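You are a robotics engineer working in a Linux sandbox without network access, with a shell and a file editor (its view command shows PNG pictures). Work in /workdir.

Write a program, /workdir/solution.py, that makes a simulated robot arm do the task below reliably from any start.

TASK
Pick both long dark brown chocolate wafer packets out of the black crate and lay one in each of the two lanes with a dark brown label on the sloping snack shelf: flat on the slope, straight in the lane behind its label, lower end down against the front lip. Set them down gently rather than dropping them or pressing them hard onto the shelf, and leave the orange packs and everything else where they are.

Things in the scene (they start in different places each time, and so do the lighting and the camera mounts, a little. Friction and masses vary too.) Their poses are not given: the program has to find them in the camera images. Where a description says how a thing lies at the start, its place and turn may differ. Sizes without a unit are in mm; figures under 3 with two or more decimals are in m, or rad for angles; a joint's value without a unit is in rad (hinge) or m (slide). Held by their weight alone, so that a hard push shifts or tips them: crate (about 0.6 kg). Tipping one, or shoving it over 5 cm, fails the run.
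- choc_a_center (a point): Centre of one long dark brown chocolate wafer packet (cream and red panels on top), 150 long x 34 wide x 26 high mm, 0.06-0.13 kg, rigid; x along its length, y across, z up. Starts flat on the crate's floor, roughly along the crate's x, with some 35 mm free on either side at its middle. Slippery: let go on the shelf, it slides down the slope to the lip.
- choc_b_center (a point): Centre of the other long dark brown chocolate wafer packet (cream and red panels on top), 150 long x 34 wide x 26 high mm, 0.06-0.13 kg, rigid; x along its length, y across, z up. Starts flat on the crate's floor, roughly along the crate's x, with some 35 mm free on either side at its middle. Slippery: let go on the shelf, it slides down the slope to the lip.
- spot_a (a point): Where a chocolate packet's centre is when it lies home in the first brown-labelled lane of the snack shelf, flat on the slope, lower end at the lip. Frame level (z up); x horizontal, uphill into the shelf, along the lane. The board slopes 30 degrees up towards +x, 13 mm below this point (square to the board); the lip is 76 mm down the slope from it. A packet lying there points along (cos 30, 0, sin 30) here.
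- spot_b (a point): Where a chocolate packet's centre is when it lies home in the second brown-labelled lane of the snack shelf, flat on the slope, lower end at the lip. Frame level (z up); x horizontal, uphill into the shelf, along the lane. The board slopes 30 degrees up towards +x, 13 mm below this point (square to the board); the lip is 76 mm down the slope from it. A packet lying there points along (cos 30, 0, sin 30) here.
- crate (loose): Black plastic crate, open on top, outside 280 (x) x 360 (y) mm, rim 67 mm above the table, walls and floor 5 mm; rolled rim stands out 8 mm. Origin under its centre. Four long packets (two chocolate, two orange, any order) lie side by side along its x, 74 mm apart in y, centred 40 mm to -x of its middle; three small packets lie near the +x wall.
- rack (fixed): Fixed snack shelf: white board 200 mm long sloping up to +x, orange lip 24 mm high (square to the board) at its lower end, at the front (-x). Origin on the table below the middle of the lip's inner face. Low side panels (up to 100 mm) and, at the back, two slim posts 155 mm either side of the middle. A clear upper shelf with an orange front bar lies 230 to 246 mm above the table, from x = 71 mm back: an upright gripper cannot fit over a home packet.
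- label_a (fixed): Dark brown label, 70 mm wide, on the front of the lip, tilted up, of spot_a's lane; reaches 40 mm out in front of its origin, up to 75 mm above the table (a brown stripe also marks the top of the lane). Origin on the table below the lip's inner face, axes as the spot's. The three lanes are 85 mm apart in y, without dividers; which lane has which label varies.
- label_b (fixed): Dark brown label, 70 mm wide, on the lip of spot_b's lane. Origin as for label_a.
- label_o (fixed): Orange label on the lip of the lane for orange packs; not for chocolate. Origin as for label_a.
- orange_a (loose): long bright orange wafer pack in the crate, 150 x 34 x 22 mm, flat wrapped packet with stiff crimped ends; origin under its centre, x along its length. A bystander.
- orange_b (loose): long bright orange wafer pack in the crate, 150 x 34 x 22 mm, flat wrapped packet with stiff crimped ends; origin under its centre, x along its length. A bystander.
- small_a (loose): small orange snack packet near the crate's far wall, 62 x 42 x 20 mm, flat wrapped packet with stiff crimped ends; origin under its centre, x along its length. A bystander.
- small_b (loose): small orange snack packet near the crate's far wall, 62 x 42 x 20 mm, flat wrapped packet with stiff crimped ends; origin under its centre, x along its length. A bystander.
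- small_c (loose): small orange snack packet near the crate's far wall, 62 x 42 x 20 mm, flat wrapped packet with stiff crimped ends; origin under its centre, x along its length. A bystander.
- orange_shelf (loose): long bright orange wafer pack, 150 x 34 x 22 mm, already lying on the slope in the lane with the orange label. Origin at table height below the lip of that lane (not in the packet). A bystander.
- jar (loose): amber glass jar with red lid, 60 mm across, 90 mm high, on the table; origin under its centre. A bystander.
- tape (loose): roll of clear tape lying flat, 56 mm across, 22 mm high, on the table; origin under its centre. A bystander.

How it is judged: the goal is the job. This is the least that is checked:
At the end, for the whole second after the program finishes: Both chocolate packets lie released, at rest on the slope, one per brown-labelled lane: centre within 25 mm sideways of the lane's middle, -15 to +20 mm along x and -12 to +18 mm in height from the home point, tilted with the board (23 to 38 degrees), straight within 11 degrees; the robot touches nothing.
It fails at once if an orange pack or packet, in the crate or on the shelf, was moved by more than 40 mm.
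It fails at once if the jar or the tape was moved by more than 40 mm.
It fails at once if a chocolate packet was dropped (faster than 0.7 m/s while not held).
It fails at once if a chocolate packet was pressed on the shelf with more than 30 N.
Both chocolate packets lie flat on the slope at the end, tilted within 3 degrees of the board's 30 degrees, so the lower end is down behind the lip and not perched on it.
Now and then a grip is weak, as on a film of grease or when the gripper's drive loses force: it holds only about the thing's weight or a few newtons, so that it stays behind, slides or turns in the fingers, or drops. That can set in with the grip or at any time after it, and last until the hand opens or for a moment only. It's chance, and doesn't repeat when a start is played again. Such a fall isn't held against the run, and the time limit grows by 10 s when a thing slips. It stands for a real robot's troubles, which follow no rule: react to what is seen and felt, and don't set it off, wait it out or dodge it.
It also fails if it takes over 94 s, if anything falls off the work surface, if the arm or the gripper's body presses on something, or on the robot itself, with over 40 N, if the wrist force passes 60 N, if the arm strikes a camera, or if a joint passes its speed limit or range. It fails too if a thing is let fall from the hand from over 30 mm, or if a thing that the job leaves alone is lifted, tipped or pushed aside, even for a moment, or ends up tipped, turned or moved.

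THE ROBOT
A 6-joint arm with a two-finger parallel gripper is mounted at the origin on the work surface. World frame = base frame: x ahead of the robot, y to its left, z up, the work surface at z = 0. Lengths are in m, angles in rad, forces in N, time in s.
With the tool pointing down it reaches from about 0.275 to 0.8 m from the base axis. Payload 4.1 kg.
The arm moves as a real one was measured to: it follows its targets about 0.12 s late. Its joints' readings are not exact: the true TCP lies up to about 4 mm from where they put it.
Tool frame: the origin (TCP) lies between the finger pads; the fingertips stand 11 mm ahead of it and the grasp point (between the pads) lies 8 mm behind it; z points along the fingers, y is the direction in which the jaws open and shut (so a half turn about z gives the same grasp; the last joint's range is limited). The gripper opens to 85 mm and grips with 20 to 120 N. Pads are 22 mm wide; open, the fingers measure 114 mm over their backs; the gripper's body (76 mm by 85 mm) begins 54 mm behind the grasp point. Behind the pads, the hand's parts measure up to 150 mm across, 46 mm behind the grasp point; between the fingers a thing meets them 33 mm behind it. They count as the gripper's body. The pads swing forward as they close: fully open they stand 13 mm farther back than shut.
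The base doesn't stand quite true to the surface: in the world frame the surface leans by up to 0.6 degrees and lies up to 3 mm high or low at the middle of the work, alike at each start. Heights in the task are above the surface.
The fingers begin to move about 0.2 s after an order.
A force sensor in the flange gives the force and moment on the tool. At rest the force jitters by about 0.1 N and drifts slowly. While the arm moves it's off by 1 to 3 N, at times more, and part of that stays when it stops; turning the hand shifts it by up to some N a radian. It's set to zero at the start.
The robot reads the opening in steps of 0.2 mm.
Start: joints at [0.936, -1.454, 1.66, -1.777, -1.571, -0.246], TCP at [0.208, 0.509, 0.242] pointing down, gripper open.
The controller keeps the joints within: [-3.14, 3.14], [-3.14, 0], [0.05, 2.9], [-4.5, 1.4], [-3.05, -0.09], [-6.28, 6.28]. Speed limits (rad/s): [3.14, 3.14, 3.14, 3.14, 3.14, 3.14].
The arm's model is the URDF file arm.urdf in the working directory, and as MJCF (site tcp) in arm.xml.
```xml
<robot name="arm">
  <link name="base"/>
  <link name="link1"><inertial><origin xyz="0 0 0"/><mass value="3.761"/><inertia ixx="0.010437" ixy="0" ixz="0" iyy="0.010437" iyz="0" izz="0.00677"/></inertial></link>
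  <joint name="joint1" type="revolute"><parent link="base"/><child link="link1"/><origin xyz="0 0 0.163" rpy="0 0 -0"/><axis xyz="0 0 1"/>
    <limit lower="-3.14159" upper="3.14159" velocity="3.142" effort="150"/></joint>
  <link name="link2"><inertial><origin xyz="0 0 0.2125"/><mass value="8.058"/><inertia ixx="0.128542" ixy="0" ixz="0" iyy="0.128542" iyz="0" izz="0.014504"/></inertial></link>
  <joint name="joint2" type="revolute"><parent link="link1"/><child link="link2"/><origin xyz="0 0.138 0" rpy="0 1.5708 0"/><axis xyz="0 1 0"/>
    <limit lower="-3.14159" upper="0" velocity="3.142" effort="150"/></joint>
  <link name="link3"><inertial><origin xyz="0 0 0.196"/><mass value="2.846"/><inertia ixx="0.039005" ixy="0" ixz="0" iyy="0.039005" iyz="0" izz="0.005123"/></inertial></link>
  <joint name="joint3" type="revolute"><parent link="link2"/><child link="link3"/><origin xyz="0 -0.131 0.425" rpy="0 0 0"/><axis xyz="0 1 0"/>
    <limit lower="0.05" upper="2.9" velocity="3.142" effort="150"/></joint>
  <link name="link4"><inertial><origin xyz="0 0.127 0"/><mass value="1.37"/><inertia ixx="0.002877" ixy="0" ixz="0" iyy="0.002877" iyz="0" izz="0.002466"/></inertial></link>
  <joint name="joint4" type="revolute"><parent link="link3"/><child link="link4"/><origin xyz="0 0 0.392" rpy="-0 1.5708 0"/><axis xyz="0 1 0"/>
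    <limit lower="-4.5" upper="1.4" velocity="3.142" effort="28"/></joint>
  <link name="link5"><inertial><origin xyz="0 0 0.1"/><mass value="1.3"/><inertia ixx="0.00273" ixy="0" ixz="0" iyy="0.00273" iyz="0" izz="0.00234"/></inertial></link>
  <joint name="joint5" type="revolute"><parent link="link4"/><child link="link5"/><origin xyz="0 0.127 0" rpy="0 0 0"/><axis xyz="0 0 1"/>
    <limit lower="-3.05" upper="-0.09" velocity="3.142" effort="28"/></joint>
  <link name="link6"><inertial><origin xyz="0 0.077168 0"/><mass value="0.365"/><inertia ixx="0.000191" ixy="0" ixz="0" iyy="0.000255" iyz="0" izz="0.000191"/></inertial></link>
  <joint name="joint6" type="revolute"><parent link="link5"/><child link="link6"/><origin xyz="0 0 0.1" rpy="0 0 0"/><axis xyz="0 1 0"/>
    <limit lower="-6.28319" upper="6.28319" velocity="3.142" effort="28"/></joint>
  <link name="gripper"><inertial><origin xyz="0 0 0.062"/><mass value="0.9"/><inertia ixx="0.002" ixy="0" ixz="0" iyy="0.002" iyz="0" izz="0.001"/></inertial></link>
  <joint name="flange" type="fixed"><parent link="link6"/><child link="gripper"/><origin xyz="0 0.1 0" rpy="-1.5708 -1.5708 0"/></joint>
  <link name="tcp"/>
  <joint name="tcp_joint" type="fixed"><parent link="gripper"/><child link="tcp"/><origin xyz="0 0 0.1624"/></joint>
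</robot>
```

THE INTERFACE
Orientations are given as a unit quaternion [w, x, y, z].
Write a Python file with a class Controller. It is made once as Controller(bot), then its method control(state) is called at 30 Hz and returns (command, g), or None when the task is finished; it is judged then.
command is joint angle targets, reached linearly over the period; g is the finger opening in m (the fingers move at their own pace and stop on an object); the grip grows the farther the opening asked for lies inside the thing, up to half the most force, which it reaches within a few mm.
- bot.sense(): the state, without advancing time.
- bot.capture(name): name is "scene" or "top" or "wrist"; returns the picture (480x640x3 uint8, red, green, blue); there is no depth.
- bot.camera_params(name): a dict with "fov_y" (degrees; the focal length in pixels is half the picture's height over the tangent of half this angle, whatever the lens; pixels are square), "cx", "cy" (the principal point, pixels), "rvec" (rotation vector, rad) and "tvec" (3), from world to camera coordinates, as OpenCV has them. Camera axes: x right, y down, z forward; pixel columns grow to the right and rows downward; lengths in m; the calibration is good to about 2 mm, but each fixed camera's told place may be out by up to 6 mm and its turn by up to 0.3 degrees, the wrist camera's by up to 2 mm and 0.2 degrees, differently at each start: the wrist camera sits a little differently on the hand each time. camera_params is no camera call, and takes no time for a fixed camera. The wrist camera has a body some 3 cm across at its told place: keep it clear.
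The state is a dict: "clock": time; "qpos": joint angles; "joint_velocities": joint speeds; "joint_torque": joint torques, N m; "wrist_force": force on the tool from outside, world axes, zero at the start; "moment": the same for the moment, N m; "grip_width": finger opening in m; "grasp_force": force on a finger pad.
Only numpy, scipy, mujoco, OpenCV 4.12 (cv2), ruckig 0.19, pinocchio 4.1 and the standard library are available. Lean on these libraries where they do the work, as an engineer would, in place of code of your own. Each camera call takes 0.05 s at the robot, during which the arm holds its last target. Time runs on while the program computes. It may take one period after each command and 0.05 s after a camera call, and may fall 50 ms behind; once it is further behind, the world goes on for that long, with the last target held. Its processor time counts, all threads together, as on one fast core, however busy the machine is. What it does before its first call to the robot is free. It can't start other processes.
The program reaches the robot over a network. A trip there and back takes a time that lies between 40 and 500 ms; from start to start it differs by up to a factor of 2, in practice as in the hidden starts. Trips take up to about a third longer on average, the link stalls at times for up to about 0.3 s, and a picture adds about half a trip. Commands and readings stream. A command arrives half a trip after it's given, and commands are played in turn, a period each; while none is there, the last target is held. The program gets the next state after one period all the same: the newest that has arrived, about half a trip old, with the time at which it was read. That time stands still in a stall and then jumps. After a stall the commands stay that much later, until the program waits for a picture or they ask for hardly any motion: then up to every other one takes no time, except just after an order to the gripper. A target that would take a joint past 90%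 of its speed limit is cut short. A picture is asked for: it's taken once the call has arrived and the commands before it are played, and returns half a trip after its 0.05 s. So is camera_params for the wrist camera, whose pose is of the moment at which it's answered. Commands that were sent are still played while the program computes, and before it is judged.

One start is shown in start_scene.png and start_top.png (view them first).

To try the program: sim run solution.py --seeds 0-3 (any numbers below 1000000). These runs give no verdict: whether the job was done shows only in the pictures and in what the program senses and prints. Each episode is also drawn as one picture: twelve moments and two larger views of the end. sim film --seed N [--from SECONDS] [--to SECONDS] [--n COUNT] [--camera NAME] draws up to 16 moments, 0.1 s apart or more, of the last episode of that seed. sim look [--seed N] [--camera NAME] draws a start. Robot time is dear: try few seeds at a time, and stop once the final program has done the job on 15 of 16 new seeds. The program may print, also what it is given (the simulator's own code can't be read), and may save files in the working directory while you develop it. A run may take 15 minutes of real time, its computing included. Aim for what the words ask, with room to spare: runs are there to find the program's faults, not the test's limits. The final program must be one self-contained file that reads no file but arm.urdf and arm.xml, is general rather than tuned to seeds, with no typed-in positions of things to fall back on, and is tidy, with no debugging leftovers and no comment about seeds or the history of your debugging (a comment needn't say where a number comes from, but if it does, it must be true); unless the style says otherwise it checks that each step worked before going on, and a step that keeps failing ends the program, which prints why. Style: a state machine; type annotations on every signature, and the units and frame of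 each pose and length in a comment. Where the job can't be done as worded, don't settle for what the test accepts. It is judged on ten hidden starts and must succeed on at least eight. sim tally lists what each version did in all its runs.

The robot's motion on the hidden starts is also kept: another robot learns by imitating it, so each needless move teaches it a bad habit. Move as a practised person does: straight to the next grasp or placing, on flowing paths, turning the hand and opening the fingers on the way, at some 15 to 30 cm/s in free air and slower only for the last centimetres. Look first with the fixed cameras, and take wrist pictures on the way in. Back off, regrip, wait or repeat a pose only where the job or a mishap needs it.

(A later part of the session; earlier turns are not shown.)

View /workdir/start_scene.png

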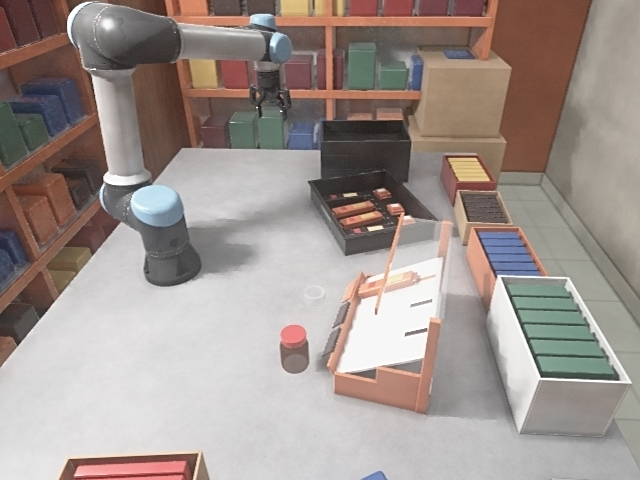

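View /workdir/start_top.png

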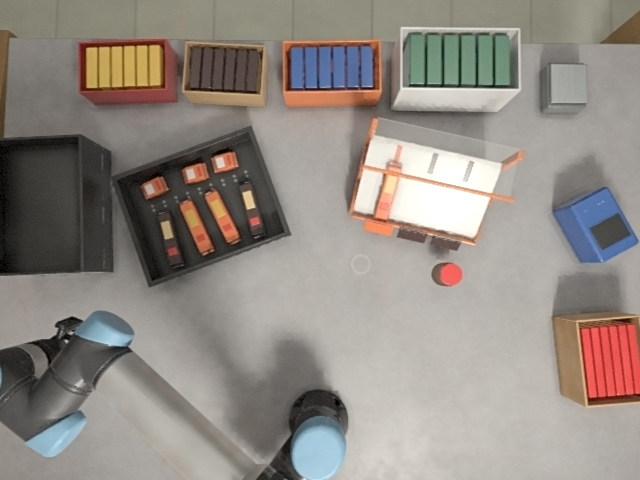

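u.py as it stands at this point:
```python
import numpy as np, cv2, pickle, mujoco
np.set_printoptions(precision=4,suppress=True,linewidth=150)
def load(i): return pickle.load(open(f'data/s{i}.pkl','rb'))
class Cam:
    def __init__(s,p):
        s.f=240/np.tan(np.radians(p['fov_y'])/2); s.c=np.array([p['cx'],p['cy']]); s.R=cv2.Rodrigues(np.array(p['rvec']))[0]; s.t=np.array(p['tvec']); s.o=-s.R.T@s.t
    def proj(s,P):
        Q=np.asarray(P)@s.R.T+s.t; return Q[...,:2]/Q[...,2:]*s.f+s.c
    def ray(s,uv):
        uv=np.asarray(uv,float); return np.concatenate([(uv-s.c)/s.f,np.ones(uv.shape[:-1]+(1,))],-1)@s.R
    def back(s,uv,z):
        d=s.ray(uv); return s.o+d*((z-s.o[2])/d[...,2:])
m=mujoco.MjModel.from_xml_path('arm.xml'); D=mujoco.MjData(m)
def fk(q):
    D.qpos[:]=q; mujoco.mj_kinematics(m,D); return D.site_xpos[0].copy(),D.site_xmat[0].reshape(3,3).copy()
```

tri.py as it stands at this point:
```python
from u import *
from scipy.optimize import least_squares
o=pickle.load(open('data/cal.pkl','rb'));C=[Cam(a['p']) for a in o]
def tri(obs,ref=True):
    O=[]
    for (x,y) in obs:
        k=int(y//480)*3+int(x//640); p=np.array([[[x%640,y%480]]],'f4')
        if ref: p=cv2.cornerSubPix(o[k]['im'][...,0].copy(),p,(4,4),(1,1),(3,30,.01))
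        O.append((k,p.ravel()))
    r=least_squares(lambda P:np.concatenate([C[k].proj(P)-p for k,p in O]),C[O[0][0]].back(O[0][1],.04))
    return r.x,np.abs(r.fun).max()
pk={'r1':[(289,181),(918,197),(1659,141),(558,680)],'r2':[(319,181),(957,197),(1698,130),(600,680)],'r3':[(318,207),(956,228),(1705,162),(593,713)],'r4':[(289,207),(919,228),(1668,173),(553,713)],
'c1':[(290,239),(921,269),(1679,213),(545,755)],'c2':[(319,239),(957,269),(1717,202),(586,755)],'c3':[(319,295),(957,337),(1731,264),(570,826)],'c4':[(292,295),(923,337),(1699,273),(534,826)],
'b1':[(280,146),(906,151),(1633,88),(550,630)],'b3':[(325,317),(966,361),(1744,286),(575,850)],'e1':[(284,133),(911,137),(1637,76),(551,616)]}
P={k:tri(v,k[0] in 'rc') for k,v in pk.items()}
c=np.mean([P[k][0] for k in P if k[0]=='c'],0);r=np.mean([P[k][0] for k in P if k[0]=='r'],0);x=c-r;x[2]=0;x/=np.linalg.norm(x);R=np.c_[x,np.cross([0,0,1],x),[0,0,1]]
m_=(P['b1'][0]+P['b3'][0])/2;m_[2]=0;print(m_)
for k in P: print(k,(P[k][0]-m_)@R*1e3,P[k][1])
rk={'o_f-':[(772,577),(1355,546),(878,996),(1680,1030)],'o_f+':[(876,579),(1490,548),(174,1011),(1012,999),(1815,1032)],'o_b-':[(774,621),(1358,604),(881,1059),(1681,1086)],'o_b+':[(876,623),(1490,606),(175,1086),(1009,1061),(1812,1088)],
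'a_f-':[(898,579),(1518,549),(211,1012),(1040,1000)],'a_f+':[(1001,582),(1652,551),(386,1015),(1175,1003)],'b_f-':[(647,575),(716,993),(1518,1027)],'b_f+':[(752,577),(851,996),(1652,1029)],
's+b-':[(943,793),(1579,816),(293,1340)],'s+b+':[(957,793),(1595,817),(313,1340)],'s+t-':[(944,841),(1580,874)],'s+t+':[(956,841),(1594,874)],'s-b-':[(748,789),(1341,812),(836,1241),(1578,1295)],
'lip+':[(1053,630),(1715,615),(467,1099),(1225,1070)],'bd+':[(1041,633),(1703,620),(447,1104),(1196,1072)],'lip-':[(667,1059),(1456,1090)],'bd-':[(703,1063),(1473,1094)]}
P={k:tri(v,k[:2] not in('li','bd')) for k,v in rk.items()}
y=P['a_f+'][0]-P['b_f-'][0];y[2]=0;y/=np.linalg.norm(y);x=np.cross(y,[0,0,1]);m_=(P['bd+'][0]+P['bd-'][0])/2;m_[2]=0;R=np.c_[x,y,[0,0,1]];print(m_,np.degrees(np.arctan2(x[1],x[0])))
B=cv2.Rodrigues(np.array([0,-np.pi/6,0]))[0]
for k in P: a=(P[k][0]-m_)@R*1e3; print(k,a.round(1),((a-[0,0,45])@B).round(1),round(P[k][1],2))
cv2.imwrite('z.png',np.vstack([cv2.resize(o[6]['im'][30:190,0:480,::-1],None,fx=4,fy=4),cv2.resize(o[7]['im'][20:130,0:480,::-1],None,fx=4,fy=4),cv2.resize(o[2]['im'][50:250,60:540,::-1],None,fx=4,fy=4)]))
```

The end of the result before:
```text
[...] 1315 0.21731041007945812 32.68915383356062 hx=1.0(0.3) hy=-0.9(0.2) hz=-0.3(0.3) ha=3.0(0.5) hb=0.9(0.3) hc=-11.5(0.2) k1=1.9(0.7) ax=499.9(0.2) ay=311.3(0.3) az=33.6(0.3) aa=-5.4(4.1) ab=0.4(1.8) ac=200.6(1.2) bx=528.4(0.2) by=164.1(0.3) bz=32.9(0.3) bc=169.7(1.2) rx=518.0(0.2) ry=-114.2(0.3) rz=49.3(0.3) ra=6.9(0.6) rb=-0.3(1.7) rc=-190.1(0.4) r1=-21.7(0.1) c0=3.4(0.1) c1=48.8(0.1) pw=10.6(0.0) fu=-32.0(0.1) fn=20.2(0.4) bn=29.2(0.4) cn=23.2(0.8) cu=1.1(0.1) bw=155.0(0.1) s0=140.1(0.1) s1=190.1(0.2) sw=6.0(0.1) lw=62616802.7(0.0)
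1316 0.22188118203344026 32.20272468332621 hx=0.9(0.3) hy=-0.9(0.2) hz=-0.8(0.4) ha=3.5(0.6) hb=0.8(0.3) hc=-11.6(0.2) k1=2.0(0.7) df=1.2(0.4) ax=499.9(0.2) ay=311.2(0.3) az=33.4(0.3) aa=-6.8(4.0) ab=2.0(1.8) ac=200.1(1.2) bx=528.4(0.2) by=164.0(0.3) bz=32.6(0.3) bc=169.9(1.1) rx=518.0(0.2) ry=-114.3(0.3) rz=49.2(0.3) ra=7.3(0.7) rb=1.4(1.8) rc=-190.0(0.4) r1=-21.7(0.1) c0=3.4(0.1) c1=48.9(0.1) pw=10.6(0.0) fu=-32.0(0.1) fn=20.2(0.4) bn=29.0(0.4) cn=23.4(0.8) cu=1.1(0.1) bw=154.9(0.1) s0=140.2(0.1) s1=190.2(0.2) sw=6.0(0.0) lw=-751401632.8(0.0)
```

```bash
cd /workdir; cat > solution.py <<'E'
"""Restock two chocolate wafer packets from the crate into the brown lanes of the snack shelf.

Units are m, rad, s and N unless marked px. A pose is a 4x4 matrix. Frames:
  world   the robot's base: x ahead, y left, z up.
  hand    at the TCP: x away from the wrist camera, y across the jaws, z from the fingers to the wrist.
  packet  at its centre: x from the red panel to the cream one, z out of the printed face.
  board   on the shelf's board, at the middle of the lip's inner face: x up the slope, z out of the board.
  camera  as in OpenCV.
"""
from __future__ import annotations

from dataclasses import dataclass
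from enum import Enum, auto
from itertools import product
from typing import Any, Generator, Iterator, Optional, Sequence

import cv2
import mujoco
import numpy as np
import ruckig
from numpy.typing import ArrayLike
from scipy.interpolate import BSpline
from scipy.optimize import least_squares
from scipy.spatial.transform import Rotation

Array = np.ndarray
Command = tuple[Array, float]  # joint targets (rad), finger opening (m)

PERIOD = 1 / 30  # s

# The things.
PACKET_HALF = np.array([0.075, 0.017, 0.013])  # m, half sizes, packet frame
RED_PANEL = (-0.042, -0.0237)  # m, from and to along packet x
CREAM_PANEL = (0.0014, 0.0468)  # m, from and to along packet x
PANEL_HALF_WIDTH = 0.0106  # m, along packet y
CRATE_FLOOR = 0.005  # m above the table
SLOPE = np.radians(30)  # rad, of the board
BOARD_HEIGHT = 0.046  # m, board origin above the table
BOARD_LENGTH = 0.2  # m, along board x
BOARD_HALF_WIDTH = 0.155  # m, along board y
LIP_HEIGHT = 0.024  # m, along board z
LANES = (-0.085, 0.0, 0.085)  # m, board y
LABEL_HALF_WIDTH = 0.035  # m, along board y
LABEL_FRONT, LABEL_BACK = (-0.032, 0.0202), (-0.004, 0.029)  # m, (x, z) of a label's edges, board frame
STRIPE, STRIPE_HALF_WIDTH = (0.14, 0.19), 0.006  # m, along board x and y
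BAR_SETBACK, BAR_HEIGHT = 0.074, 0.242  # m, upper shelf's bar: level from the lip, and above the table
BAR_HALF = (0.004, 0.163)  # m, its half depth and half length
HOME_X = 0.076  # m, board x of the centre of a packet that lies against the lip

# The job.
OPENING = 0.048  # m, passes between the neighbours and the crate's wall
SQUEEZE = 0.016  # m, opening asked for to grip
EMPTY_WIDTH = 0.022  # m, fingers closer than this hold nothing
FIRM_GRIP = 15.0  # N on a pad
GRASP_RISE = 0.005  # m, TCP above the packet's centre, along hand z
LOOK_DISTANCE = 0.075  # m, short of a grasp or placing along hand z, where the wrist picture is taken
CARRY_HEIGHT = 0.16  # m, world z of the TCP
LIP_GAP = 0.003  # m, along board x, left for the packet to slide
TOUCH_RANGE = (0.002, -0.004)  # m, along board z from the expected touch, where it is felt for
TOUCH_FORCE = 2.0  # N
TOUCH_SPEED = 0.006  # m/s
TOUCH_LEAD = 0.0015  # m, the most that the command runs ahead of the last reading
FREE_SPEED, NEAR_SPEED = 0.28, 0.06  # m/s, in free air and next to things
TURN_SPEED = 1.3  # rad/s
MAX_TRIES = 4  # failures of one step before giving up


# ---------------------------------------------------------------- geometry

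def pose(x: float = 0, y: float = 0, z: float = 0, yaw: float = 0, pitch: float = 0, roll: float = 0) -> Array:
    """Pose from a place (m) and ZYX Euler angles (rad) in the parent frame."""
    return to_poses(np.array([x, y, z, yaw, pitch, roll], float))


def to_poses(coords: Array) -> Array:
    """Poses from rows of (x, y, z, yaw, pitch, roll), m and rad, in the parent frame."""
    poses = np.tile(np.eye(4), coords.shape[:-1] + (1, 1))
    poses[..., :3, :3] = Rotation.from_euler("ZYX", coords[..., 3:]).as_matrix()
    poses[..., :3, 3] = coords[..., :3]
    return poses


def to_coords(frame: Array) -> Array:
    """The inverse of to_poses, for one pose."""
    return np.r_[frame[:3, 3], Rotation.from_matrix(frame[:3, :3]).as_euler("ZYX")]


def pose_grid(x: ArrayLike = 0, y: ArrayLike = 0, z: ArrayLike = 0,
              yaw: ArrayLike = 0, pitch: ArrayLike = 0, roll: ArrayLike = 0) -> Array:
    """Poses for all combinations of the values (m, rad, parent frame)."""
    return to_poses(np.stack(np.meshgrid(x, y, z, yaw, pitch, roll), -1).reshape(-1, 6).astype(float))


def span(reach: float, count: int) -> Array:
    return np.linspace(-reach, reach, count)


def transform(frames: Array, points: ArrayLike) -> Array:
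    """Points (n x 3, m) of a frame, or of each of a stack of frames, in the parent frame."""
    return np.asarray(points) @ np.swapaxes(frames[..., :3, :3], -1, -2) + frames[..., None, :3, 3]


def corners(low: ArrayLike, high: ArrayLike) -> Array:
    """The corners of a box, in the frame and unit of its bounds."""
    return np.array(list(product(*zip(low, high))))


def lane_home(lane: float) -> Array:
    """Pose (board frame) of a packet lying home in the lane at this board y (m)."""
    return pose(HOME_X, lane, PACKET_HALF[2])


# ---------------------------------------------------------------- vision

@dataclass
class Outline:
    """Samples along the edges seen on a thing, in the thing's frame."""
    points: Array  # m
    inward: Array  # unit vectors across the edge, into the patch that it bounds
    colour: Array  # RGB weights under which the patch outshines what is next to it

    def __add__(self, other: Outline) -> Outline:
        return Outline(np.r_[self.points, other.points], np.r_[self.inward, other.inward],
                       np.r_[self.colour, other.colour])

    def moved(self, frame: Array) -> Outline:
        return Outline(transform(frame, self.points), self.inward @ frame[:3, :3].T, self.colour)


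REDDER, ORANGER, WHITER, DARKER = (1, 0, 0), (1, 0, -1), (0, 0, 1), (0, 0, -1)


def edge(start: ArrayLike, end: ArrayLike, colour: ArrayLike, count: int) -> Outline:
    """A straight edge (m, the thing's frame) whose patch lies to its left, seen from +z."""
    inward = np.cross([0, 0, 1], np.subtract(end, start))
    return Outline(np.linspace(start, end, count + 2)[1:-1], np.tile(inward / np.linalg.norm(inward), (count, 1)),
                   np.tile(colour, (count, 1)))


def rectangle(xs: Sequence[float], y: float, half_width: float, z: float, colour: ArrayLike, count: int) -> Outline:
    """The edges of a patch that runs from xs[0] to xs[1] (m, the thing's frame)."""
    a, b = (xs[0], y - half_width, z), (xs[1], y - half_width, z)
    c, d = (xs[1], y + half_width, z), (xs[0], y + half_width, z)
    return edge(a, b, colour, count) + edge(b, c, colour, count) + edge(c, d, colour, count) + edge(d, a, colour, count)


def shelf_front_outline() -> Outline:
    """What the wrist camera sees of the shelf (board frame): the board's sides, the lip and the labels."""
    w = BOARD_HALF_WIDTH
    outline = (edge((0, -w, 0), (BOARD_LENGTH, -w, 0), WHITER, 20) + edge((BOARD_LENGTH, w, 0), (0, w, 0), WHITER, 20)
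               + edge((0.001, -w, LIP_HEIGHT), (0.001, w, LIP_HEIGHT), DARKER, 30))
    for lane in LANES:
        left, right = lane + LABEL_HALF_WIDTH, lane - LABEL_HALF_WIDTH
        rim = [(x, y, z) for (x, z), y in
               ((LABEL_BACK, left), (LABEL_FRONT, left), (LABEL_FRONT, right), (LABEL_BACK, right))]
        for start, end in zip(rim, rim[1:]):
            outline += edge(start, end, DARKER, 8)
    return outline


def shelf_top_outline() -> Outline:
    """What the top camera sees of the shelf (board frame): also its upper edge, stripes and bar."""
    outline = shelf_front_outline() + edge((BOARD_LENGTH, -BOARD_HALF_WIDTH, 0),
                                           (BOARD_LENGTH, BOARD_HALF_WIDTH, 0), WHITER, 20)
    for lane in LANES:
        outline += rectangle(STRIPE, lane, STRIPE_HALF_WIDTH, 0, DARKER, 3)
    x, y = BAR_HALF
    bar = edge((x, -y, 0), (x, y, 0), ORANGER, 15) + edge((-x, y, 0), (-x, -y, 0), ORANGER, 15)
    return outline + bar.moved(BAR)


BAR = pose(pitch=SLOPE) @ pose(BAR_SETBACK, 0, BAR_HEIGHT - BOARD_HEIGHT)  # level pose of the bar, board frame
SHELF_FRONT, SHELF_TOP = shelf_front_outline(), shelf_top_outline()
PANELS = (rectangle(RED_PANEL, 0, PANEL_HALF_WIDTH, PACKET_HALF[2], REDDER, 6)
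          + rectangle(CREAM_PANEL, 0, PANEL_HALF_WIDTH, PACKET_HALF[2], REDDER, 6))


class View:
    """A picture with its camera; `camera` is the camera's pose in the world frame."""

    def __init__(self, image: Array, params: dict[str, Any], camera: Array) -> None:
        self.image = cv2.GaussianBlur(image.astype(np.float32), (0, 0), 0.8)
        self.focal = image.shape[0] / 2 / np.tan(np.radians(params["fov_y"]) / 2)  # px
        self.centre = np.array([params["cx"], params["cy"]])  # px
        self.camera = camera
        self.clear = np.zeros(image.shape[:2], np.uint8)  # 1 where nothing is known to block the sight
        self.clear[4:-4, 4:-4] = 1

    def project(self, points: Array) -> Array:
        """Pixels of points (m, world frame)."""
        local = (points - self.camera[:3, 3]) @ self.camera[:3, :3]
        return local[..., :2] / np.maximum(local[..., 2:], 0.01) * self.focal + self.centre

    def locate(self, pixels: ArrayLike, height: ArrayLike) -> Array:
        """Points (m, world frame) seen at these pixels, given their world z (m)."""
        flat = (np.asarray(pixels) - self.centre) / self.focal
        rays = np.concatenate([flat, np.ones_like(flat[..., :1])], -1) @ self.camera[:3, :3].T
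        return self.camera[:3, 3] + rays * ((height - self.camera[2, 3]) / rays[..., 2])[..., None]

    def colours(self, pixels: Array) -> Array:
        """RGB at a two-dimensional array of pixels."""
        return cv2.remap(self.image, pixels.astype(np.float32), None, cv2.INTER_LINEAR, borderMode=cv2.BORDER_REPLICATE)

    def sees(self, pixels: Array) -> Array:
        index = np.clip(pixels, 0, np.array(self.clear.shape[::-1]) - 1).astype(int)
        return self.clear[index[..., 1], index[..., 0]] > 0

    def block(self, points: Array) -> None:
        """Ignore what lies behind the convex body with these corners (m, world frame)."""
        cv2.fillConvexPoly(self.clear, cv2.convexHull(self.project(points).astype(np.int32)), 0)


def camera_pose(params: dict[str, Any]) -> Array:
    """The camera's told pose in the world frame."""
    extrinsic = np.eye(4)
    extrinsic[:3, :3] = Rotation.from_rotvec(np.array(params["rvec"])).as_matrix()
    extrinsic[:3, 3] = params["tvec"]
    return np.linalg.inv(extrinsic)


def best_pose(view: View, outline: Outline, guesses: Array, slack: float) -> tuple[Array, float]:
    """The guess (world frame) whose edges, give or take `slack` (m), show the right contrast best; its score, to 1."""
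    inner = view.project(transform(guesses, outline.points + slack * outline.inward))
    outer = view.project(transform(guesses, outline.points - slack * outline.inward))
    contrast = np.einsum("gpc,pc->gp", view.colours(inner) - view.colours(outer), outline.colour)
    scores = (np.tanh(contrast / 30) * view.sees(inner)).mean(1)
    return guesses[scores.argmax()], float(scores.max())


def find_edges(view: View, outline: Outline, radius: float) -> tuple[Array, Array, Array, Array]:
    """The strongest colour step within `radius` (px) across each sample of an outline in the world frame.

    Returns the steps' pixels, the edges' normals in the picture, which samples have a step and which are in sight.
    """
    pixels = view.project(outline.points)
    along = view.project(outline.points + 0.001 * outline.along) - pixels
    normals = along[:, ::-1] * (1, -1) / (np.linalg.norm(along, axis=1, keepdims=True) + 1e-9)
    offsets = np.arange(-radius - 1, radius + 1.1, 0.2)  # px
    profile = view.colours(pixels[:, None] + normals[:, None] * offsets[:, None])
    steps = np.linalg.norm(profile[:, 8:] - profile[:, :-8], axis=2)
    steps = cv2.GaussianBlur(steps, (7, 1), 2)
    peak = steps.argmax(1)
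    in_sight = view.sees(pixels)
    found = in_sight & (steps.max(1) > 10) & (peak > 0) & (peak < steps.shape[1] - 1)
    return pixels + normals * offsets[4:-4][peak, None], normals, found, in_sight


def fit_pose(view: View, outline: Outline, guess: Array, spread: ArrayLike) -> tuple[Array, float]:
    """Snap a guessed pose (world frame) to the picture's edges; also gives the share of edges in sight that agree.

    `spread` is how far the guess may be out along (m) and about (rad) its own x, y and z.
    """
    def shifted(shift: Array) -> Array:
        change = np.eye(4)
        change[:3, 3], turn = np.split(shift * spread, 2)
        change[:3, :3] = cv2.Rodrigues(turn)[0]
        return guess @ change

    def misses(shift: Array) -> Array:  # px
        return ((view.project(transform(shifted(shift), outline.points)) - targets) * normals).sum(1)[found]

    best = np.zeros(6)
    for radius in (6, 4, 2, 2):  # px
        targets, normals, found, in_sight = find_edges(view, outline.moved(shifted(best)), radius)
        best = least_squares(lambda shift: np.r_[misses(shift), np.tile(shift / 4, 16)], best,
                             loss="cauchy", f_scale=radius / 3, max_nfev=5).x
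    return shifted(best), float((np.abs(misses(best)) < 1).sum() / max(in_sight.sum(), len(found) / 3))


def find_shelf(view: View) -> Optional[Array]:
    """The board's pose (world frame), found from above by way of the upper shelf's thin orange bar."""
    thin = cv2.morphologyEx(view.image[..., 0] - view.image[..., 2], cv2.MORPH_TOPHAT, np.ones((8, 8)))
    lines = cv2.HoughLinesP((thin > 35).astype(np.uint8), 1, np.pi / 360, 50, minLineLength=80, maxLineGap=22)
    if lines is None:
        return None
    around_bar = pose_grid(y=span(0.07, 21), yaw=(0, np.pi)) @ np.linalg.inv(BAR)
    guesses = [pose(*(a + b) / 2, yaw=np.arctan2(a[0] - b[0], b[1] - a[1])) @ around_bar
               for a, b in view.locate(lines.reshape(-1, 2, 2), BAR_HEIGHT)]
    board, _ = best_pose(view, SHELF_TOP, np.concatenate(guesses), 0.006)
    nearby = BAR @ pose_grid(span(0.006, 5), span(0.006, 5), yaw=span(0.05, 11)) @ np.linalg.inv(BAR)
    board, score = best_pose(view, SHELF_TOP, board @ nearby, 0.003)
    board, _ = fit_pose(view, SHELF_TOP, board, (0.005, 0.005, 0.002, 0.005, 0.001, 0.01))
    return pose(*board[:2, 3], BOARD_HEIGHT, to_coords(board)[3], -SLOPE) if score > 0.4 else None


def brown_lanes(view: View, board: Array) -> list[float]:
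    """Board y (m) of the lanes whose labels are not orange; `board` is in the world frame."""
    x, z = np.mean([LABEL_FRONT, LABEL_BACK], 0)
    spots = np.array([[(x, lane + y, z) for y in span(0.7 * LABEL_HALF_WIDTH, 9)] for lane in LANES])
    orange = np.median(view.colours(view.project(transform(board, spots))) @ ORANGER, axis=1)
    return [lane for lane, value in zip(LANES, orange) if value < 0.5 * orange.max()]


def refine_shelf(view: View, board: Array) -> Optional[Array]:
    """The board's pose (world frame) from a close picture, given a rough one."""
    level = pose(pitch=SLOPE)
    for reach, slack in ((0.018, 0.004), (0.004, 0.0015)):  # m
        nearby = level @ pose_grid(span(reach, 9), span(reach, 9), span(0.004, 5)) @ level.T
        board, _ = best_pose(view, SHELF_FRONT, board @ nearby, slack)
    board, agreement = fit_pose(view, SHELF_FRONT, board, (0.005, 0.005, 0.005, 0.01, 0.002, 0.02))
    return board if agreement > 0.4 else None


def red_spots(view: View) -> Array:
    """Centres (px) of the red patches that could be a packet's red panel."""
    red, green, blue = cv2.split(view.image)
    mask = (red - green > 0.2 * red + 12) & (green - blue < 0.22 * (red - green))
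    _, _, stats, centres = cv2.connectedComponentsWithStats(
        cv2.morphologyEx(mask.astype(np.uint8), cv2.MORPH_OPEN, np.ones((3, 3))))
    sides = np.sqrt(stats[:, cv2.CC_STAT_AREA]) * view.camera[2, 3] / view.focal  # m, if on the table
    return centres[(sides > 0.008) & (sides < 0.05)]


def find_packets(view: View) -> list[Array]:
    """Poses (world frame) of the chocolate packets that lie level and face up."""
    to_centre = pose(-np.mean(RED_PANEL), 0, -PACKET_HALF[2])
    around_red = pose_grid(yaw=span(np.pi, 121)) @ to_centre
    packets = []
    for spot in view.locate(red_spots(view), CRATE_FLOOR + 2 * PACKET_HALF[2]):
        guess, score = best_pose(view, PANELS, pose(*spot) @ around_red, 0.003)
        if score > 0.65:
            packet, agreement = fit_pose(view, PANELS, guess, (0.005, 0.005, 0.004, 0.003, 0.003, 0.05))
            if agreement > 0.8:
                packets.append(packet)
    return packets


def find_held_packet(view: View, expected: Array) -> Optional[Array]:
    """Pose (world frame) of the packet between the pads, where it can only slide in x and z and pitch."""
    spread = (0.003, 0.002, 0.003, 0.005, 0.02, 0.01)
    packet, agreement = fit_pose(view, PANELS, expected, spread)
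    if agreement < 0.85:
        packet = expected
        for scale, slack in ((1, 0.003), (0.2, 0.001)):
            slips = pose_grid(x=span(0.04 * scale, 21), z=span(0.018 * scale, 10), pitch=span(0.9 * scale, 19))
            packet, _ = best_pose(view, PANELS, packet @ slips, slack)
        packet, agreement = fit_pose(view, PANELS, packet, spread)
    return packet if agreement > 0.7 else None


# ---------------------------------------------------------------- motion

class Arm:
    """Kinematics between joint angles (rad) and the hand's pose in the world frame."""

    def __init__(self) -> None:
        self.model = mujoco.MjModel.from_xml_path("arm.xml")
        self.data = mujoco.MjData(self.model)
        self.tcp = self.data.site("tcp")

    def forward(self, joints: Array) -> Array:
        self.data.qpos[:] = joints
        mujoco.mj_kinematics(self.model, self.data)
        hand = np.eye(4)
        hand[:3, :3], hand[:3, 3] = self.tcp.xmat.reshape(3, 3) * (-1, 1, -1), self.tcp.xpos
        return hand

    def inverse(self, goal: Array, joints: Array) -> Array:
        """Joint angles for the goal, by Newton steps from nearby ones."""
        jacobian = np.zeros((6, 6))
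        for _ in range(3):
            hand = self.forward(joints)
            mujoco.mj_comPos(self.model, self.data)
            mujoco.mj_jacSite(self.model, self.data, jacobian[:3], jacobian[3:], self.tcp.id)
            error = np.r_[goal[:3, 3] - hand[:3, 3], Rotation.from_matrix(goal[:3, :3] @ hand[:3, :3].T).as_rotvec()]
            joints = joints + np.linalg.solve(jacobian.T @ jacobian + 1e-4 * np.eye(6), jacobian.T @ error)
        return np.clip(joints, *self.model.jnt_range.T)


class Sweep:
    """One flowing move of the hand from rest to rest: a spline guided by poses in the world frame."""

    def __init__(self, guides: Sequence[Array], soft_start: bool, soft_end: bool) -> None:
        coords = np.array([to_coords(guide) for guide in guides])
        degree = min(3, len(coords) - 1)
        knots = np.r_[[0] * degree, np.linspace(0, 1, len(coords) - degree + 1), [1] * degree]
        self.spline = BSpline(knots, coords, degree)
        self.samples = np.linspace(0, 1, 300)
        steps = np.diff(self.spline(self.samples), axis=0)
        lengths, turns = np.linalg.norm(steps[:, :3], axis=1), np.linalg.norm(steps[:, 3:], axis=1)  # m, rad
        gone = np.cumsum(lengths)
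        room = np.minimum(gone if soft_start else np.inf, gone[-1] - gone if soft_end else np.inf)  # m
        speeds = np.interp(room, (0.005, 0.05), (NEAR_SPEED, FREE_SPEED))
        self.times = np.r_[0, np.cumsum(np.maximum(lengths / speeds, turns / TURN_SPEED) + 1e-9)]  # s, at full pace
        self.pace = ruckig.InputParameter(1)
        self.pace.target_position = [self.times[-1]]
        self.pace.max_velocity, self.pace.max_acceleration, self.pace.max_jerk = [1.0], [4.0], [25.0]

    def brake(self) -> None:
        """Come to rest early, without leaving the path."""
        self.pace.control_interface = ruckig.ControlInterface.Velocity

    def __iter__(self) -> Iterator[Array]:
        """The hand's pose (world frame) for each period."""
        timer, output, result = ruckig.Ruckig(1, PERIOD), ruckig.OutputParameter(1), ruckig.Result.Working
        while result == ruckig.Result.Working:
            result = timer.update(self.pace, output)
            output.pass_to_input(self.pace)
            yield to_poses(self.spline(np.interp(output.new_position[0], self.times, self.samples)))


# ---------------------------------------------------------------- the state machine

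class State(Enum):
    SURVEY = auto()
    APPROACH = auto()
    GRASP = auto()
    CARRY = auto()
    LAY = auto()
    RELEASE = auto()
    WITHDRAW = auto()
    DONE = auto()


class GiveUp(Exception):
    """A step keeps failing."""


Step = Generator[Command, None, State]


class Controller:
    """Each state is a generator of commands that returns the next state."""

    def __init__(self, bot: Any) -> None:
        cv2.setNumThreads(1)
        self.arm = Arm()
        self.bot = bot
        self.reading: dict[str, Any] = bot.sense()
        self.joints = np.array(self.reading["qpos"])  # rad, as commanded
        self.opening = float(self.reading["grip_width"])  # m, as commanded
        self.hand = self.arm.forward(self.joints)  # world frame, as commanded
        self.wrist_params = bot.camera_params("wrist")
        self.mount = np.linalg.inv(self.hand) @ camera_pose(self.wrist_params)  # wrist camera, hand frame
        self.board = np.eye(4)  # world frame
        self.packet = np.eye(4)  # world frame, where the packet being worked on lay
        self.held = np.eye(4)  # that packet, hand frame
        self.waiting: list[Array] = []  # packets still in the crate, world frame
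        self.lanes: list[float] = []  # m, board y of the lanes to fill, in turn
        self.way_out: list[Array] = []  # hand poses (world frame) that guide the next move into free air
        self.failures: dict[str, int] = {}
        self.commands = self.run()

    def control(self, state: dict[str, Any]) -> Optional[Command]:
        self.reading = state
        return next(self.commands, None)

    def run(self) -> Iterator[Command]:
        steps = {State.SURVEY: self.survey, State.APPROACH: self.approach, State.GRASP: self.grasp,
                 State.CARRY: self.carry, State.LAY: self.lay, State.RELEASE: self.release,
                 State.WITHDRAW: self.withdraw}
        state = State.SURVEY
        try:
            while state is not State.DONE:
                state = yield from steps[state]()
            print("Both packets lie home.")
        except GiveUp as reason:
            print(f"Giving up in {state.name}: {reason}.")

    def failed(self, reason: str, then: State) -> State:
        """Count a failure and give the state that deals with it, unless it has happened too often."""
        self.failures[reason] = self.failures.get(reason, 0) + 1
        if self.failures[reason] >= MAX_TRIES:
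            raise GiveUp(f"{reason} ({MAX_TRIES} times)")
        print(f"{self.reading['clock']:.1f} s: {reason}; next {then.name}.")
        return then

    def survey(self) -> Step:
        """Find the shelf, its brown lanes and the packets with the top camera."""
        yield from ()
        view = self.fixed_view("top")
        board, packets = find_shelf(view), find_packets(view)
        if board is None:
            return self.failed("the shelf is not seen", State.SURVEY)
        lanes = brown_lanes(view, board)
        if len(lanes) != 2 or len(packets) != 2:
            return self.failed("two brown labels and two chocolate packets are not seen", State.SURVEY)
        self.board = board
        self.packet, *self.waiting = sorted(packets, key=lambda packet: distance(packet, self.hand))
        # The far lane comes first, so that no packet is carried over a laid one.
        self.lanes = sorted(lanes, key=lambda lane: -distance(board @ lane_home(lane), self.packet))
        return State.APPROACH

    def approach(self) -> Step:
        """Bring the hand over the packet and measure it with the wrist camera."""
        look = self.packet @ pose(z=GRASP_RISE + LOOK_DISTANCE)
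        self.opening = OPENING
        yield from self.move([look @ pose(z=0.07), look])
        view = yield from self.wrist_view()
        packets = [packet for packet in find_packets(view) if distance(packet, self.packet) < 0.035]
        if not packets:
            return self.failed("the packet is not seen under the hand", State.DONE)
        self.packet = packets[0]
        return State.GRASP

    def grasp(self) -> Step:
        grasp = self.packet @ pose(z=GRASP_RISE)
        yield from self.move([grasp @ pose(z=0.055), grasp @ pose(z=0.035), grasp @ pose(z=0.02), grasp], soft_end=True)
        self.held = np.linalg.inv(grasp) @ self.packet
        self.opening = SQUEEZE
        for _ in range(45):
            yield self.command(self.hand)
            if self.reading["grasp_force"] > FIRM_GRIP:
                return State.CARRY
        return self.failed("no grip", State.DONE)

    def carry(self) -> Step:
        look = self.placing() @ pose(z=LOOK_DISTANCE)
        rise = CARRY_HEIGHT - self.hand[2, 3]
        yield from self.move([pose(z=rise / 2) @ self.hand, pose(z=rise) @ self.hand, self.gate(self.hand), look], soft_start=True)
        return State.LAY

    def lay(self) -> Step:
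        view = yield from self.wrist_view()
        packet = find_held_packet(view, self.hand @ self.held)
        if packet is None:
            return self.failed("held packet not seen", State.DONE)
        view.block(transform(packet, corners(-PACKET_HALF - 0.001, PACKET_HALF + 0.001)))
        board = refine_shelf(view, self.board)
        if board is None:
            return self.failed("shelf not seen", State.DONE)
        self.board, self.held = board, np.linalg.inv(self.hand) @ packet
        start, end = TOUCH_RANGE
        yield from self.move([self.placing(0.05, 0.004), self.placing(0.02, 0.002), self.placing(start)], soft_end=True)
        normal = board[:3, 2]
        yield from self.hold(3)
        base = self.reading["wrist_force"] @ normal
        height = start
        for _ in range(120):
            felt = (self.arm.forward(self.reading["qpos"]) - self.placing())[:3, 3] @ normal
            if self.reading["wrist_force"] @ normal - base > TOUCH_FORCE:
                yield self.command(self.placing(felt))
                break
            if felt < end + 0.0002:
                print("no touch")
                break
            height = min(height, max(height - TOUCH_SPEED * PERIOD, felt - TOUCH_LEAD, end))
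            yield self.command(self.placing(height))
        return State.RELEASE

    def release(self) -> Step:
        self.opening = OPENING
        while self.reading["grip_width"] < OPENING - 0.008:
            yield self.command(self.hand)
        view = yield from self.wrist_view()
        packet, agreement = fit_pose(view, PANELS, self.board @ lane_home(self.lanes[0]), (0.005, 0.005, 0.003, 0.005, 0.02, 0.05))
        print(to_coords(np.linalg.inv(self.board @ lane_home(self.lanes[0])) @ packet).round(4), agreement)
        self.lanes.pop(0)
        if not self.waiting:
            return State.WITHDRAW
        self.packet = self.waiting.pop()
        self.way_out = [self.hand @ pose(z=0.04), self.hand @ pose(z=LOOK_DISTANCE), self.gate(self.packet)]
        return State.APPROACH

    def withdraw(self) -> Step:
        yield from self.move([self.hand @ pose(z=LOOK_DISTANCE)], soft_start=True)
        return State.DONE

    def placing(self, above: float = 0, uphill: float = 0) -> Array:
        """Hand pose (world frame) that holds the packet this far (m, board frame) from where it is set down."""
        return self.board @ pose(LIP_GAP + uphill, 0, above) @ lane_home(self.lanes[0]) @ np.linalg.inv(self.held)

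    def gate(self, outside: Array) -> Array:
        """Hand pose (world frame), leaning back, by which to pass the end of the bar to or from a pose outside."""
        side = np.clip((np.linalg.inv(self.board) @ outside)[1, 3], -0.2, 0.2)  # m, board y
        return self.board @ lane_home(side) @ pose(-0.01, 0, GRASP_RISE + LOOK_DISTANCE + 0.005)

    def command(self, hand: Array) -> Command:
        """The command for this hand pose (world frame)."""
        self.hand, self.joints = hand, self.arm.inverse(hand, self.joints)
        return self.joints, self.opening

    def hold(self, periods: int) -> Iterator[Command]:
        for _ in range(periods):
            yield self.joints, self.opening

    def move(self, guides: Sequence[Array], soft_start: bool = False, soft_end: bool = False) -> Iterator[Command]:
        sweep = Sweep([self.hand, *self.way_out, *guides], soft_start or bool(self.way_out), soft_end)
        self.way_out = []
        for hand in sweep:
            yield self.command(hand)

    def fixed_view(self, name: str) -> View:
        params = self.bot.camera_params(name)
        return View(self.bot.capture(name), params, camera_pose(params))

    def wrist_view(self) -> Generator[Command, None, View]:
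        """A wrist picture, taken once the arm has caught up, with the hand masked out."""
        yield from self.hold(3)
        image = self.bot.capture("wrist")
        self.reading = self.bot.sense()
        view = View(image, self.wrist_params, self.hand @ self.mount)
        finger = corners((-0.012, self.reading["grip_width"] / 2, -0.011), (0.012, 0.07, 0.08))  # m, hand frame
        palm = corners((-0.02, -0.05, 0.07), (0.038, 0.05, 0.1))  # m, hand frame
        for part in (finger, finger * (1, -1, 1), palm):
            view.block(transform(self.hand, part))
        return view


def distance(a: Array, b: Array) -> float:
    """Distance (m) between two poses in the same frame."""
    return float(np.linalg.norm(a[:3, 3] - b[:3, 3]))
E
python - <<'E'
s=open('solution.py').read()
s=s.replace("""    inward: Array  # unit""","""    along: Array  # unit vectors along the edge
    inward: Array  # unit""")
s=s.replace("""np.r_[self.inward, other.inward],
                       np.r_[self.colour""","""np.r_[self.along, other.along],
                       np.r_[self.inward, other.inward], np.r_[self.colour""")
s=s.replace("""        return Outline(transform(frame, self.points), self.inward @ frame[:3, :3].T, self.colour)""","""        turn = frame[:3, :3].T
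        return Outline(transform(frame, self.points), self.along @ turn, self.inward @ turn, self.colour)""")
s=s.replace("""    inward = np.cross([0, 0, 1], np.subtract(end, start))
    return Outline(np.linspace(start, end, count + 2)[1:-1], np.tile(inward / np.linalg.norm(inward), (count, 1)),
                   np.tile(colour, (count, 1)))""","""    along = np.subtract(end, start) / np.linalg.norm(np.subtract(end, start))
    rows = (np.tile(row, (count, 1)) for row in (along, np.cross([0, 0, 1], along), colour))
    return Outline(np.linspace(start, end, count + 2)[1:-1], *rows)""")
open('solution.py','w').write(s)
E
cat > t1.py <<'E'
from u import *; import solution as S, time
cv2.setNumThreads(1)
out=[]
for i in range(34):
    d=load(i if i<4 else 1); im=d['top'] if i<4 else cv2.imread(f'data/top{i}.png')[...,::-1].copy()
    t=time.process_time(); v=S.View(im,d['top_p'],S.camera_pose(d['top_p'])); b=S.find_shelf(v); t1=time.process_time(); P=S.find_packets(v); t2=time.process_time()
    print(i,None if b is None else (S.to_coords(b)[[0,1,3]],round(S.best_pose(v,S.SHELF_TOP,b[None],.003)[1],2),S.brown_lanes(v,b)),[round(S.best_pose(v,S.PANELS,p[None],.003)[1],2) for p in P],len(S.red_spots(v)),round(t1-t,2),round(t2-t1,2))
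    if i==1: B=b
o=pickle.load(open('data/cal.pkl','rb'))
for k,a in enumerate(o):
    v=S.View(a['im'],a['p'],S.camera_pose(a['p'])); t=time.process_time()
    if k<4: print([S.to_coords(p) for p in S.find_packets(v)],time.process_time()-t)
    else: v.clear[285:]=0; print(S.to_coords(S.refine_shelf(v,B)),time.process_time()-t)
E
OMP_NUM_THREADS=1 python t1.py
```

```text
0 (array([ 0.5335, -0.1762, -0.0891]), 0.73, [0.0, 0.085]) [0.98, 0.96] 7 0.06 0.03
1 (array([ 0.5128, -0.1086, -0.1946]), 0.69, [-0.085, 0.085]) [0.99, 0.99] 8 0.04 0.03
2 (array([ 0.5643, -0.2376, -0.1782]), 0.62, [-0.085, 0.0]) [] 6 0.04 0.03
3 (array([ 0.39  , -0.2556, -0.128 ]), 0.61, [-0.085, 0.085]) [0.99, 0.98] 6 0.04 0.03
4 (array([ 0.3791, -0.2278, -0.1822]), 0.62, [0.0, 0.085]) [0.99, 0.99] 5 0.04 0.03
5 (array([ 0.5278, -0.1299, -0.2742]), 0.71, [0.0, 0.085]) [0.98] 8 0.06 0.04
6 (array([ 0.4759, -0.2098, -0.3051]), 0.53, [-0.085, 0.0]) [0.98, 0.99] 6 0.04 0.04
7 (array([ 0.5235, -0.266 , -0.3951]), 0.32, [-0.085, 0.085]) [0.99, 0.99] 5 0.04 0.03
8 (array([ 0.4045, -0.3063, -0.2049]), 0.59, [-0.085, 0.0]) [0.98, 0.98] 5 0.04 0.03
9 (array([ 0.4462, -0.3245, -0.062 ]), 0.73, [0.0, 0.085]) [0.98, 0.98] 8 0.04 0.03
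10 (array([ 0.4667, -0.2972, -0.3399]), 0.43, [-0.085, 0.085]) [0.95, 0.97] 8 0.03 0.03
11 (array([ 0.4691, -0.3485, -0.3018]), 0.67, [0.0, 0.085]) [0.99, 0.99] 6 0.03 0.03
12 (array([ 0.5261, -0.3032, -0.1095]), 0.53, [0.0, 0.085]) [0.95, 0.93] 7 0.04 0.03
13 (array([ 0.412 , -0.2972, -0.2753]), 0.55, [0.0, 0.085]) [0.93] 6 0.04 0.03
14 (array([ 0.5607, -0.2614, -0.3595]), 0.47, [-0.085, 0.085]) [0.96, 0.96] 5 0.04 0.04
15 (array([ 0.3923, -0.2258, -0.3316]), 0.49, [0.0, 0.085]) [0.96, 0.97] 6 0.03 0.04
16 (array([ 0.5252, -0.1344, -0.0558]), 0.67, [-0.085, 0.0]) [0.98, 0.98] 12 0.03 0.04
17 (array([ 0.4669, -0.2455, -0.3137]), 0.58, [-0.085, 0.085]) [0.97, 0.98] 7 0.04 0.03
18 (array([ 0.5274, -0.1153, -0.3598]), 0.48, [0.0, 0.085]) [0.98, 0.99] 6 0.04 0.03
19 (array([ 0.5716, -0.1288, -0.1221]), 0.55, [-0.085, 0.085]) [0.95, 0.96] 6 0.03 0.03
20 (array([ 0.5496, -0.224 , -0.3351]), 0.58, [-0.085, 0.085]) [0.98, 0.99] 5 0.04 0.03
21 (array([ 0.4937, -0.2782, -0.3152]), 0.6, [0.0, 0.085]) [0.96] 10 0.03 0.04
22 (array([ 0.4997, -0.1447, -0.3347]), 0.31, [0.0, 0.085]) [0.99, 0.99] 7 0.04 0.04
23 (array([ 0.564 , -0.2559, -0.2599]), 0.45, [-0.085, 0.0]) [0.98] 5 0.04 0.04
24 (array([ 0.3743, -0.2933, -0.3392]), 0.59, [-0.085, 0.085]) [0.98, 0.95] 7 0.04 0.03
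25 (array([ 0.5419, -0.1779, -0.1873]), 0.41, [-0.085, 0.0]) [0.96, 0.94] 6 0.03 0.03
26 (array([ 0.4635, -0.2835, -0.3504]), 0.38, [-0.085, 0.085]) [0.98, 0.98] 7 0.04 0.03
27 (array([ 0.5596, -0.2498, -0.2621]), 0.6, [-0.085, 0.0]) [0.99, 0.99] 5 0.03 0.03
28 (array([ 0.3583, -0.3035, -0.2297]), 0.39, [-0.085, 0.0]) [0.99, 0.97] 5 0.03 0.03
29 (array([ 0.5115, -0.3243, -0.3371]), 0.28, [0.0, 0.085]) [0.98] 6 0.04 0.04
30 (array([ 0.528 , -0.2716, -0.2977]), 0.31, [-0.085, 0.085]) [0.91] 5 0.04 0.03
31 (array([ 0.4297, -0.219 , -0.2002]), 0.54, [-0.085, 0.0]) [0.99, 0.99] 5 0.03 0.03
32 (array([ 0.4542, -0.2942, -0.2271]), 0.56, [0.0, 0.085]) [0.95] 4 0.03 0.03
33 (array([ 0.5092, -0.3399, -0.1473]), 0.24, [-0.085, 0.085]) [0.97, 0.97] 5 0.04 0.03
[array([ 0.5304,  0.1634,  0.0205,  0.1586,  0.    , -0.0003]), array([ 0.5038,  0.3107,  0.0205,  0.1901, -0.    , -0.    ])] 0.035423151000000264
[array([ 0.5303,  0.1633,  0.0201,  0.1569,  0.0002, -0.0005]), array([ 0.5037,  0.3106,  0.0206,  0.1887, -0.0001,  0.    ])] 0.03394982000000013
[array([ 0.5039,  0.3104,  0.0212,  0.1889, -0.0003,  0.    ]), array([ 0.5305,  0.1629,  0.0202,  0.1582,  0.0001, -0.0004])] 0.03573845100000028
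[array([ 0.5049,  0.3108,  0.0214,  0.1908, -0.0002,  0.0002]), array([ 0.5319,  0.1632,  0.0202,  0.1593, -0.    , -0.    ])] 0.038788845000000016
[ 0.5185 -0.115   0.0494 -0.2062 -0.5235  0.0138] 0.028688534000000043
[ 0.5193 -0.1148  0.0477 -0.2074 -0.5232  0.0257] 0.03428200799999992
[ 0.5182 -0.1149  0.0496 -0.2058 -0.5236  0.0122] 0.02944466499999976
[ 0.5189 -0.1146  0.0504 -0.2058 -0.524   0.0178] 0.030504094999999953
[ 0.5205 -0.1154  0.0492 -0.2071 -0.5233  0.0062] 0.029937163999999683
```

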